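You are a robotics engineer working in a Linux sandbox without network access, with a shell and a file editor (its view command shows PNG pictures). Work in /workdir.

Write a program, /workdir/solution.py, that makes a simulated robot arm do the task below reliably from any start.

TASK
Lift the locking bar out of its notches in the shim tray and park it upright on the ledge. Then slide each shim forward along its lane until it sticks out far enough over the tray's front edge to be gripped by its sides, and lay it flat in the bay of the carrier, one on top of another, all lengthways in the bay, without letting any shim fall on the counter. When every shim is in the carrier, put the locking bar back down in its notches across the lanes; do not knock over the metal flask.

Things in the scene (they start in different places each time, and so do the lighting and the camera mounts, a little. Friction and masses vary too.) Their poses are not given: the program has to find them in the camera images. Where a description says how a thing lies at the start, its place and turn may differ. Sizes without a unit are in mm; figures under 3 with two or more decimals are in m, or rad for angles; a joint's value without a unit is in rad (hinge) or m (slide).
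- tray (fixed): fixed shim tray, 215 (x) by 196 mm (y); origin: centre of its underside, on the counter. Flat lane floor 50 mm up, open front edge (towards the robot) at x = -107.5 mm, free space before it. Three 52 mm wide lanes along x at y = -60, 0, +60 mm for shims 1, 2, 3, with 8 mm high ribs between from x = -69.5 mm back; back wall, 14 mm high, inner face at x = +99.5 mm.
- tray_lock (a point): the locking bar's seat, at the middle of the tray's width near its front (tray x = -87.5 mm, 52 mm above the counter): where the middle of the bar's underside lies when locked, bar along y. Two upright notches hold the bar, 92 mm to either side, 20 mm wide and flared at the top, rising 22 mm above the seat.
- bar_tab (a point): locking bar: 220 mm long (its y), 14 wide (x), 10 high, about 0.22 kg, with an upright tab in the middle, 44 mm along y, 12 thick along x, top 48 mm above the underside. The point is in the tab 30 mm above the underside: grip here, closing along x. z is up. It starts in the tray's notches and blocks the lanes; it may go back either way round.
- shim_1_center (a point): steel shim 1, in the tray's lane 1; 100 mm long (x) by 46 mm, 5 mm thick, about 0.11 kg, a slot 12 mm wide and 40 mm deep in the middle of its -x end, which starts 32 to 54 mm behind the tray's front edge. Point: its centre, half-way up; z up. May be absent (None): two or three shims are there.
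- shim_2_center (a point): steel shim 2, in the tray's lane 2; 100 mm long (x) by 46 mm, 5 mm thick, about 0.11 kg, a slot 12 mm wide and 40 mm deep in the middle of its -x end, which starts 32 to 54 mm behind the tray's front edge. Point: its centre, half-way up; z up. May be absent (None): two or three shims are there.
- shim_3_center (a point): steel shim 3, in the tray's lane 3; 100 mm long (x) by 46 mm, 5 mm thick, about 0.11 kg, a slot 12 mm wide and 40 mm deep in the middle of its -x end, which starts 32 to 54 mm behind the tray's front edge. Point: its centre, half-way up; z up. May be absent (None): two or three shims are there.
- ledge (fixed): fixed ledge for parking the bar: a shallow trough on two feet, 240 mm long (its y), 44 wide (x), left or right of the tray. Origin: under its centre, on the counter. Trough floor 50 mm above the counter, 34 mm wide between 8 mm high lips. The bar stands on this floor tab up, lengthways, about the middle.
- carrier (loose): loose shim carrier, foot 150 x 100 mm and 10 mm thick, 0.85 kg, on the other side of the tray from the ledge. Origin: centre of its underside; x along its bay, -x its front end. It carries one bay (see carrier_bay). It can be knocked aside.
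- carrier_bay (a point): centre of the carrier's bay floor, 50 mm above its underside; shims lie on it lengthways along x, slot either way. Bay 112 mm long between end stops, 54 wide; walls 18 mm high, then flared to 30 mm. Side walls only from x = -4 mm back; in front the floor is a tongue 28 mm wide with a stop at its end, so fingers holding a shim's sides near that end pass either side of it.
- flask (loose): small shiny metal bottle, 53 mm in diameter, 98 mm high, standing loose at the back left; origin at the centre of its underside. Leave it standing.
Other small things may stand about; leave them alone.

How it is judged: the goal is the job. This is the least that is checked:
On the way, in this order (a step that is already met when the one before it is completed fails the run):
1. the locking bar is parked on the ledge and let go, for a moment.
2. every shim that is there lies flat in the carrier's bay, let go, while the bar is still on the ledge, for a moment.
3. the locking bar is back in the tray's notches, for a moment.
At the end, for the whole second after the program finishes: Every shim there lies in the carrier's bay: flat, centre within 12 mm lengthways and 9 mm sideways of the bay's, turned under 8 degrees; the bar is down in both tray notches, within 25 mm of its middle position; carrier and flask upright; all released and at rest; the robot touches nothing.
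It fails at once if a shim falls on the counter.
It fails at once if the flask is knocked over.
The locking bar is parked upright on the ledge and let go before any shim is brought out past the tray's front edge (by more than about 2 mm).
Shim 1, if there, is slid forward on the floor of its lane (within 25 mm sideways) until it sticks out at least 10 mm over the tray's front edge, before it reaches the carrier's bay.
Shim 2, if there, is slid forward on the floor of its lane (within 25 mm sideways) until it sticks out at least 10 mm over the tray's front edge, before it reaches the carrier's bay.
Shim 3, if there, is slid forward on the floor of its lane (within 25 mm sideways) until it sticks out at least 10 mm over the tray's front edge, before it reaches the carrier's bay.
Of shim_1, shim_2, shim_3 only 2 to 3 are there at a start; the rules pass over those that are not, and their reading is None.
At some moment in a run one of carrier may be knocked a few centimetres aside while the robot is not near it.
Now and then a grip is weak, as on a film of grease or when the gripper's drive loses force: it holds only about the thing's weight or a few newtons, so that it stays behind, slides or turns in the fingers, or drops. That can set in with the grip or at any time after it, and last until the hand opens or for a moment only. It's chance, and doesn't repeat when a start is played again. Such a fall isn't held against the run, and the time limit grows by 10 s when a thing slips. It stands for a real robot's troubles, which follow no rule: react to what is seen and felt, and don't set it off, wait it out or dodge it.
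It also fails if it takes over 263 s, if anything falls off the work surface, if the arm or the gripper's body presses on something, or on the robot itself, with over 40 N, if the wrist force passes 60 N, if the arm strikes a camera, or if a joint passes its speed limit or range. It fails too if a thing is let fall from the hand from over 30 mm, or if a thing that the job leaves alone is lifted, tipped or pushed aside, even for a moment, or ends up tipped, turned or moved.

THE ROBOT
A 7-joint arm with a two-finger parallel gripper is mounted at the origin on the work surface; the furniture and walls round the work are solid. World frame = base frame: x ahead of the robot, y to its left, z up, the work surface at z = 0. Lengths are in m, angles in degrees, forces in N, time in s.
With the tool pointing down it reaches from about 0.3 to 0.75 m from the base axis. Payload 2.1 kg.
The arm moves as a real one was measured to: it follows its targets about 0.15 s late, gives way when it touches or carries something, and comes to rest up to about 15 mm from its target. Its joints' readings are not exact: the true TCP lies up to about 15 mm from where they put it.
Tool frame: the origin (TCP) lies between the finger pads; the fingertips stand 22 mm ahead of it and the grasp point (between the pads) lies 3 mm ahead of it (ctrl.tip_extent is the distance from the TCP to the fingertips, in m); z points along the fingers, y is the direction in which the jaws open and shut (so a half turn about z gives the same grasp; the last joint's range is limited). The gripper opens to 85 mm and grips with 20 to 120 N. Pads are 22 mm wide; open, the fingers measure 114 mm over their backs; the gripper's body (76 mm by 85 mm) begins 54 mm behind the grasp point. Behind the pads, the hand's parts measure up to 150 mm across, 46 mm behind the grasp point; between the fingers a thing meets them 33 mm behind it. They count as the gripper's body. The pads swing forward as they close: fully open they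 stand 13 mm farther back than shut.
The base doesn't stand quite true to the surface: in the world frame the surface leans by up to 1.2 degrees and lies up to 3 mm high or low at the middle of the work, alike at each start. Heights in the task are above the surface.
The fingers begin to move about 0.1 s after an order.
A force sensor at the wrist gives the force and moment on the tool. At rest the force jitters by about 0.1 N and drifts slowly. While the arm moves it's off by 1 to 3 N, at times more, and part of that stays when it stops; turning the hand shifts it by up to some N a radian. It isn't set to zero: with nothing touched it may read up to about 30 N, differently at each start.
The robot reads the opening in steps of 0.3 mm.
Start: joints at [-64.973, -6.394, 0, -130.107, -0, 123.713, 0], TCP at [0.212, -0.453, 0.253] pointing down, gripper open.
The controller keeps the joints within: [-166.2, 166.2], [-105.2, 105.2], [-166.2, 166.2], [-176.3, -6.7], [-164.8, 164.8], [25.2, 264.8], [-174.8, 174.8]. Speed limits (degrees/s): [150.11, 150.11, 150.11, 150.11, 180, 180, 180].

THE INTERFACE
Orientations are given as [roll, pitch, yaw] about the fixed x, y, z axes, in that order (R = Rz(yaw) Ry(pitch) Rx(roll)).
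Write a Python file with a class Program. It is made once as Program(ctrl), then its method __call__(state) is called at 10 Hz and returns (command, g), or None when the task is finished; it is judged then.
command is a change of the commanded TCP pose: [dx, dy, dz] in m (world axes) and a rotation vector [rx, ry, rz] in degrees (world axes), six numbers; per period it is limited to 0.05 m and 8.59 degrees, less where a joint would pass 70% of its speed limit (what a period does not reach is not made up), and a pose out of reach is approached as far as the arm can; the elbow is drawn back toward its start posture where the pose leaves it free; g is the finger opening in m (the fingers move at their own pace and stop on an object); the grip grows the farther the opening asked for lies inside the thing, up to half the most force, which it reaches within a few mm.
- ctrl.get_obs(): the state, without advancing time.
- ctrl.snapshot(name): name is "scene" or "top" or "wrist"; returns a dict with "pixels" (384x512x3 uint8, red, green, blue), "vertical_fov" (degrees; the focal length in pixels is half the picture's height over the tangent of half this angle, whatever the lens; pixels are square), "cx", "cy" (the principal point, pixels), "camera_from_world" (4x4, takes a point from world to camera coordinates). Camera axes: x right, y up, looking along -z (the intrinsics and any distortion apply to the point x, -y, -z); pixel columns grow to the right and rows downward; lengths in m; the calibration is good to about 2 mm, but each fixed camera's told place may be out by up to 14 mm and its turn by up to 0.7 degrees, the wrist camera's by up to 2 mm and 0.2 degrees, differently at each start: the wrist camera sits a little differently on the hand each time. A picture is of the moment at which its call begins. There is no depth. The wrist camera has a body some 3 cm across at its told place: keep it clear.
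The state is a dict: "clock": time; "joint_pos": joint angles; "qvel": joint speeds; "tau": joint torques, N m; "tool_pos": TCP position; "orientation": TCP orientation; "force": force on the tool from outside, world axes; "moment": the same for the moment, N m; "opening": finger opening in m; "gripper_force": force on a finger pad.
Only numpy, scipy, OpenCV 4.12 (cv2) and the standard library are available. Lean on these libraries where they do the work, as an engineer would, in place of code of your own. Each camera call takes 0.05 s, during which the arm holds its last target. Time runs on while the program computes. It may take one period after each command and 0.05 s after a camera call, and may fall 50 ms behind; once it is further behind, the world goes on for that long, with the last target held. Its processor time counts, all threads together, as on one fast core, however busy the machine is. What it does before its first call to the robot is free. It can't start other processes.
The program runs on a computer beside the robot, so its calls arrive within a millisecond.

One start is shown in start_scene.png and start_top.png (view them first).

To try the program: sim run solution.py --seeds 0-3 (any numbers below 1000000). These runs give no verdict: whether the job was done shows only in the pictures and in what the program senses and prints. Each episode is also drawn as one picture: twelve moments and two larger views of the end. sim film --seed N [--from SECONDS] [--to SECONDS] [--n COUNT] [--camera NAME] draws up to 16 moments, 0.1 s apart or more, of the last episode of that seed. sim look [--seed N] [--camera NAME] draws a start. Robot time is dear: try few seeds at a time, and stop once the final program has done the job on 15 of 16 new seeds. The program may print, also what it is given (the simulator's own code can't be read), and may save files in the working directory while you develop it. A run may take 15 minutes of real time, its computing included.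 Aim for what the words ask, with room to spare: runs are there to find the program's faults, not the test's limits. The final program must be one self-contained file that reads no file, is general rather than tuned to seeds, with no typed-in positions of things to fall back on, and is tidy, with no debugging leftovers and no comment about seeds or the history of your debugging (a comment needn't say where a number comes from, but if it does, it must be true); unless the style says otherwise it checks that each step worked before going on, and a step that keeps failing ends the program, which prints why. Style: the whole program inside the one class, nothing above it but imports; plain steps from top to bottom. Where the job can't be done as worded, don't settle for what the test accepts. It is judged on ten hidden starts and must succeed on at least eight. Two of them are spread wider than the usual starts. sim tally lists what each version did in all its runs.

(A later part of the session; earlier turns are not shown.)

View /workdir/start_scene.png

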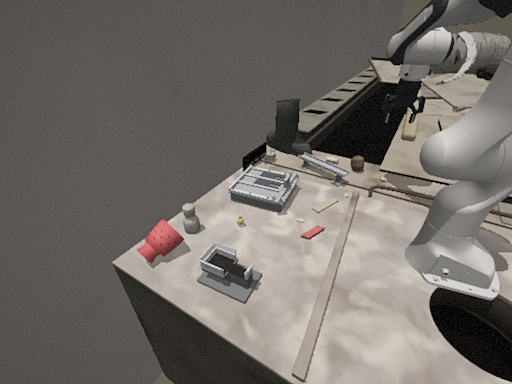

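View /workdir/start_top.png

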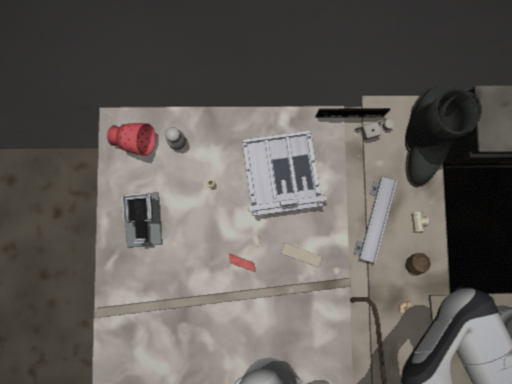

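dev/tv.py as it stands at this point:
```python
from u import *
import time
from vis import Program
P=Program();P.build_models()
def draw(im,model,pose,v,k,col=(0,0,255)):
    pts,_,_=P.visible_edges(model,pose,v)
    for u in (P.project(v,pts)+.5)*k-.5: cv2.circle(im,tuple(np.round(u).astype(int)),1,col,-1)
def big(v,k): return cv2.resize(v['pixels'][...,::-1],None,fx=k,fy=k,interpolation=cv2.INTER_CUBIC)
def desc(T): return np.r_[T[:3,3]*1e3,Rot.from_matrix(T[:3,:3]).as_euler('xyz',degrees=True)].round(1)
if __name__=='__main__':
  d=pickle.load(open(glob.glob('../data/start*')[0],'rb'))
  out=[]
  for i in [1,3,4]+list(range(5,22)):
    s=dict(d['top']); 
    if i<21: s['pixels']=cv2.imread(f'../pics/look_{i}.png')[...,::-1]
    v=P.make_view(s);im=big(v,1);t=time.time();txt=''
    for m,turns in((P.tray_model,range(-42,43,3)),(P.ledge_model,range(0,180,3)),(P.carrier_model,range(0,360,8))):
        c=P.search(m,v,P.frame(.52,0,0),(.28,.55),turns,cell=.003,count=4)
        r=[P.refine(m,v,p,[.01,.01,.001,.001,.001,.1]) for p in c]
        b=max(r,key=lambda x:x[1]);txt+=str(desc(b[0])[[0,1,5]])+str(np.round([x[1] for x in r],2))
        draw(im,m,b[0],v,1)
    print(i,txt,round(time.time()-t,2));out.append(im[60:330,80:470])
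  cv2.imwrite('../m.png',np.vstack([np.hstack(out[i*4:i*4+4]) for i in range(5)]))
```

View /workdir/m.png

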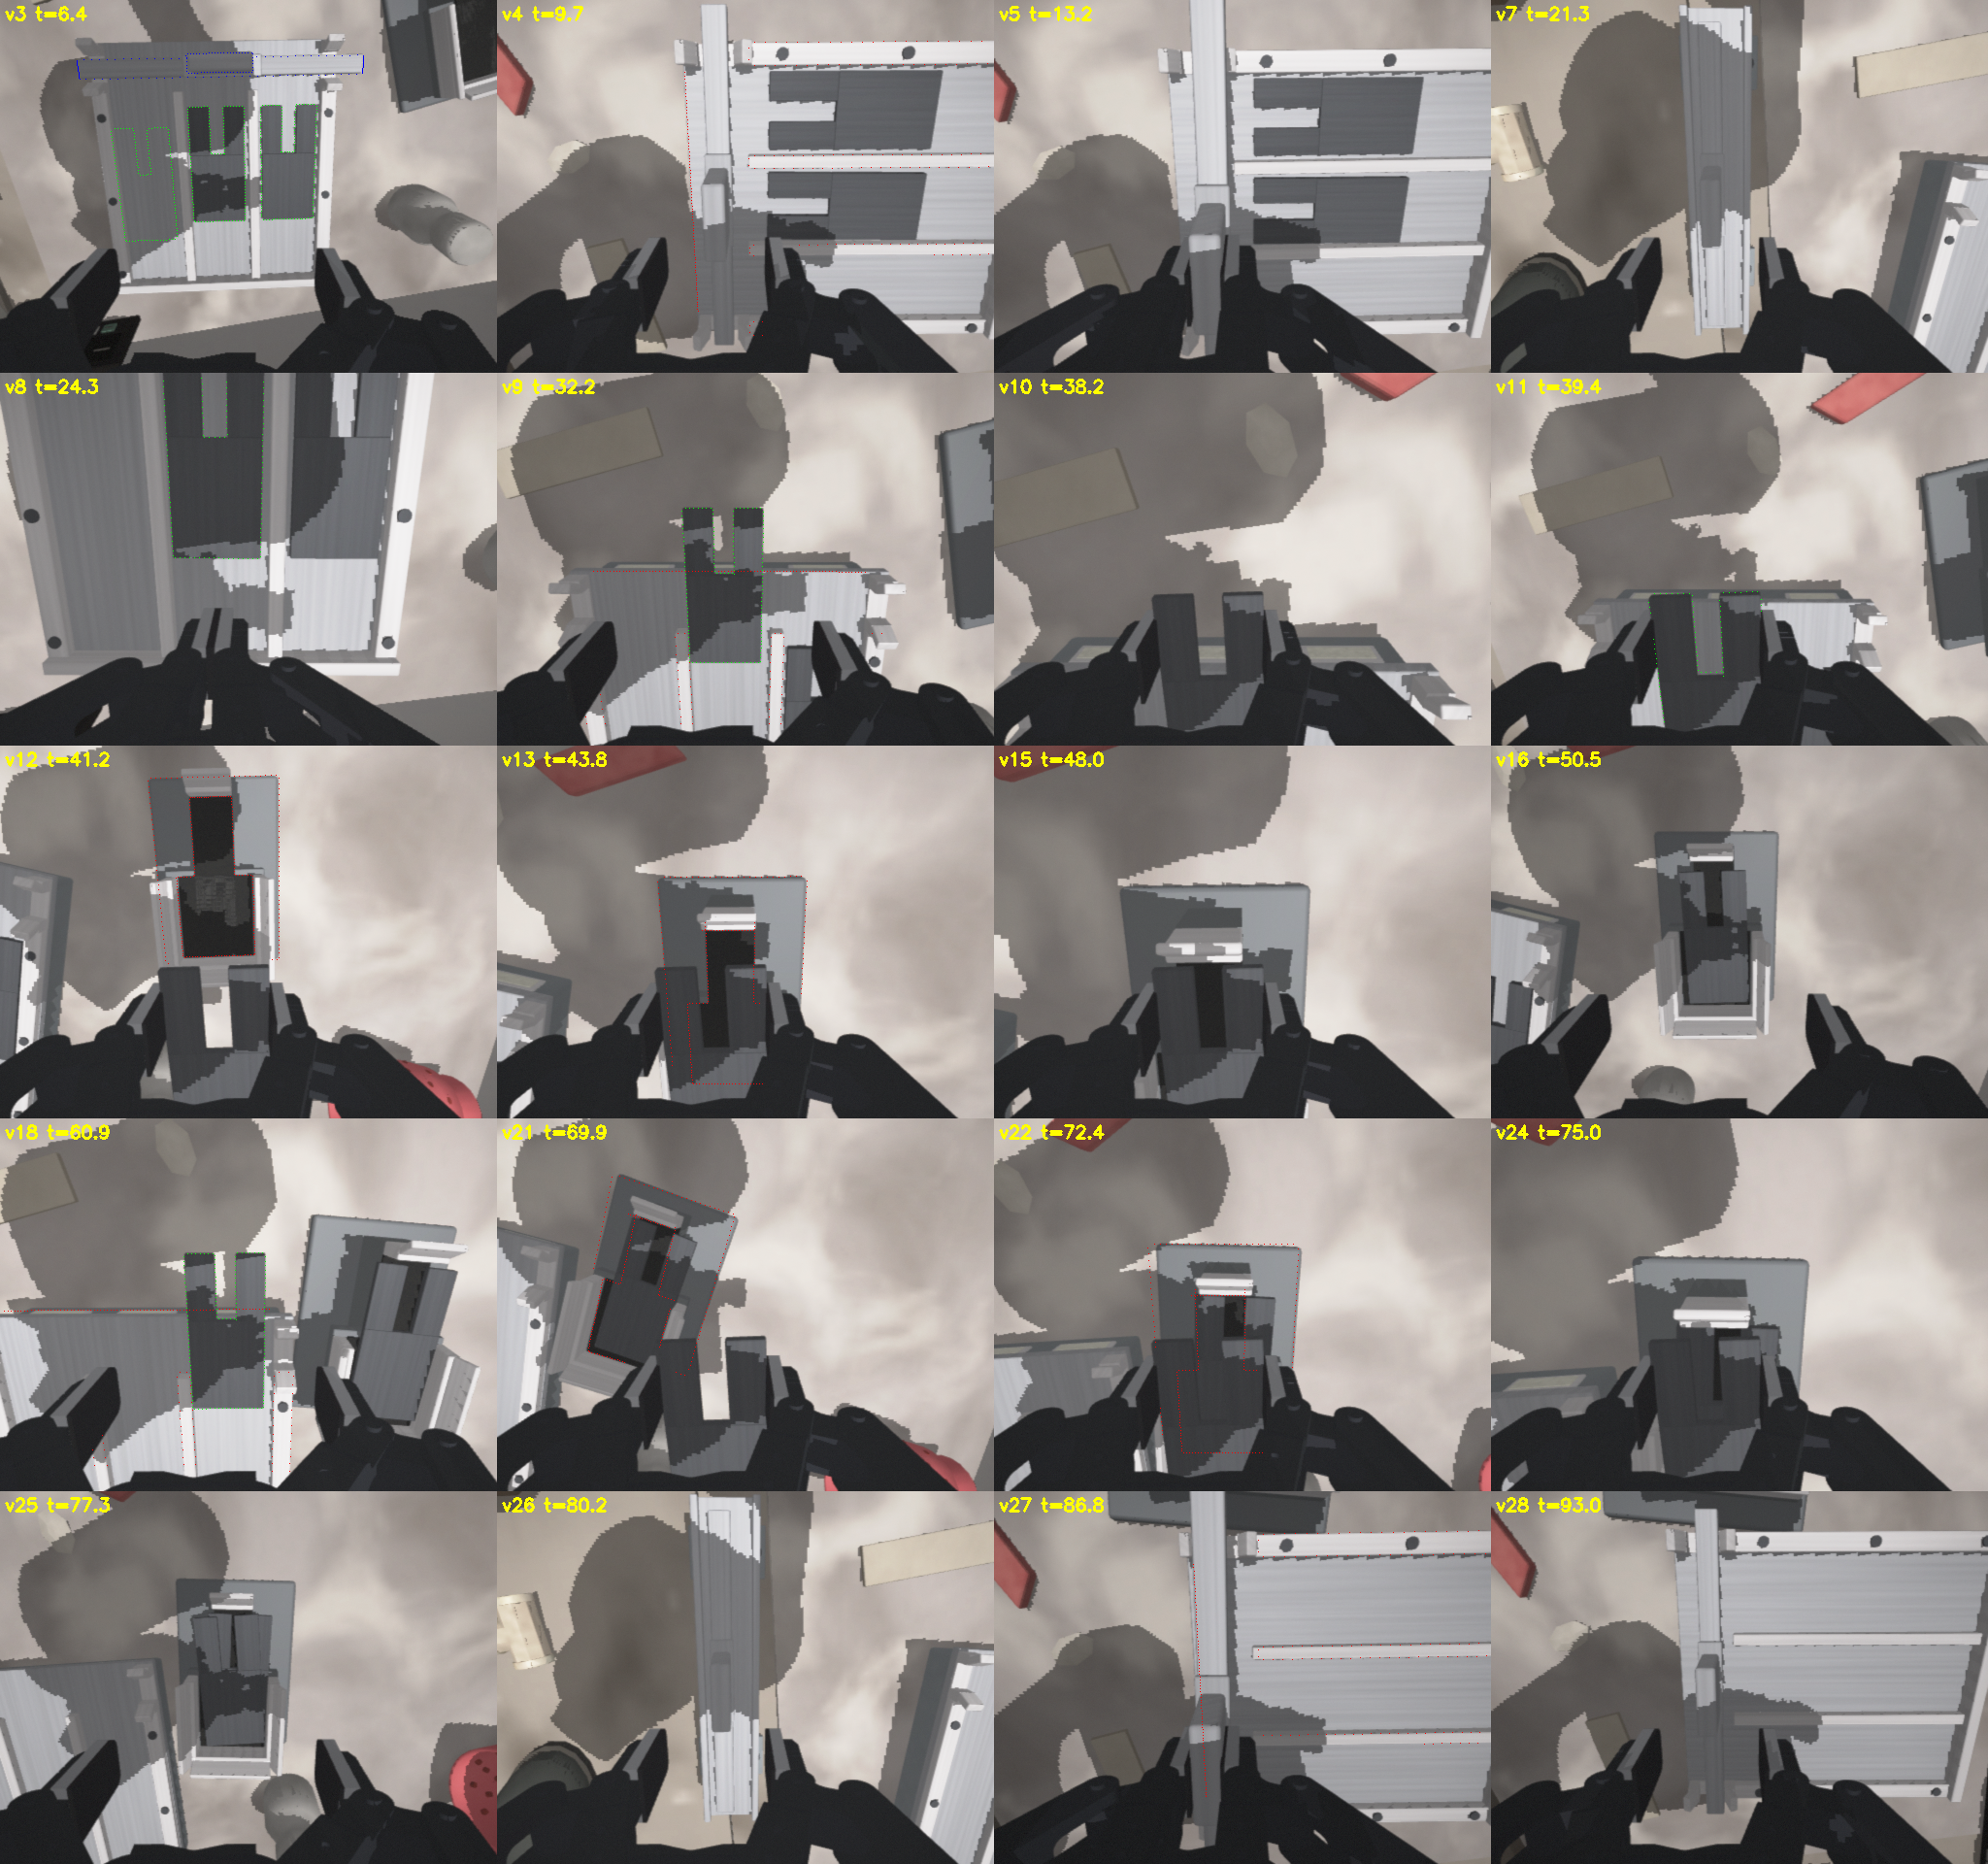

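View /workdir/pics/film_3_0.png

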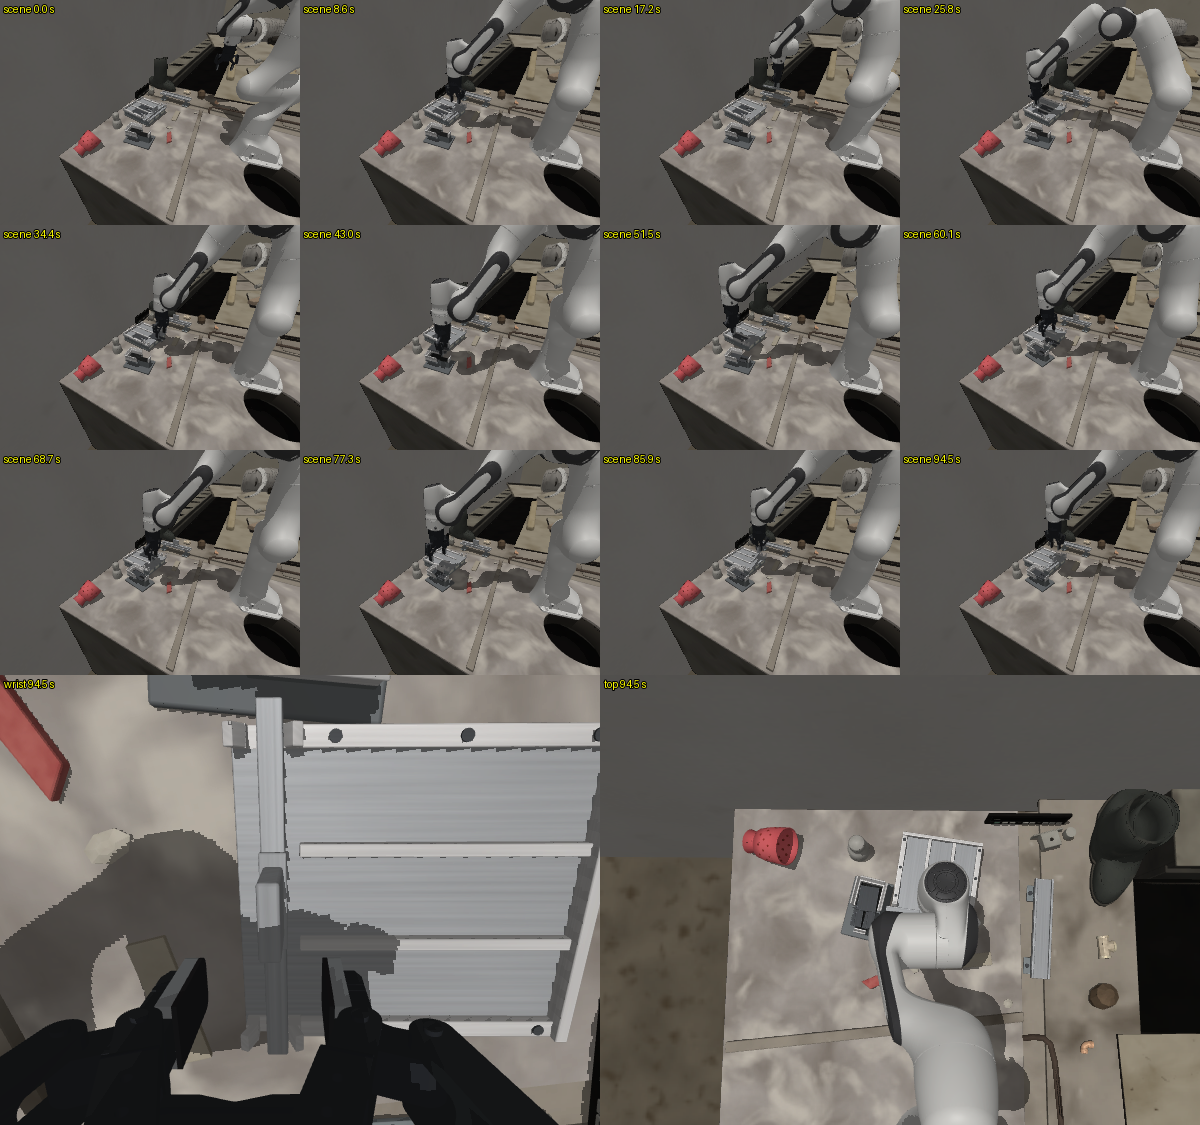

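```bash
cd /workdir/dev; cat > geo.py <<'E'
from tv import *
log,sn=pickle.load(open('../data/ex1.pkl','rb'))
rows=[]
for i in (6,7,8):
    n,st,s=sn[i];v=P.make_view(s)
    c=P.search(P.carrier_model,v,P.frame(.512,.195,0,7),(.02,.02),[0],cell=.0015)
    p,sh=P.refine(P.carrier_model,v,c[0],[.01,.01,.01,.02,.02,.05])
    r=[]
    for z in(.068,.080):
        k=5;X,Y=np.meshgrid(np.arange(-80*k,80*k)/k/1e3,np.arange(-50*k,50*k)/k/1e3)
        uv=P.project(v,P.apply(p,np.stack([X,Y,X*0+z],-1))).astype(np.float32)
        im=cv2.remap(s['pixels'][...,::-1].copy(),uv[...,0],uv[...,1],cv2.INTER_CUBIC)
        for t in range(-80,81,10):
            cv2.line(im,((t+80)*k,0),((t+80)*k,500),(0,200,0) if t else (0,0,255),1);cv2.line(im,(0,(t+50)*k),(800,(t+50)*k),(0,200,0) if t else (0,0,255),1)
        r.append(im)
    rows.append(np.hstack(r))
cv2.imwrite('../m.png',np.vstack(rows))
E
python3 geo.py
```

View /workdir/m.png

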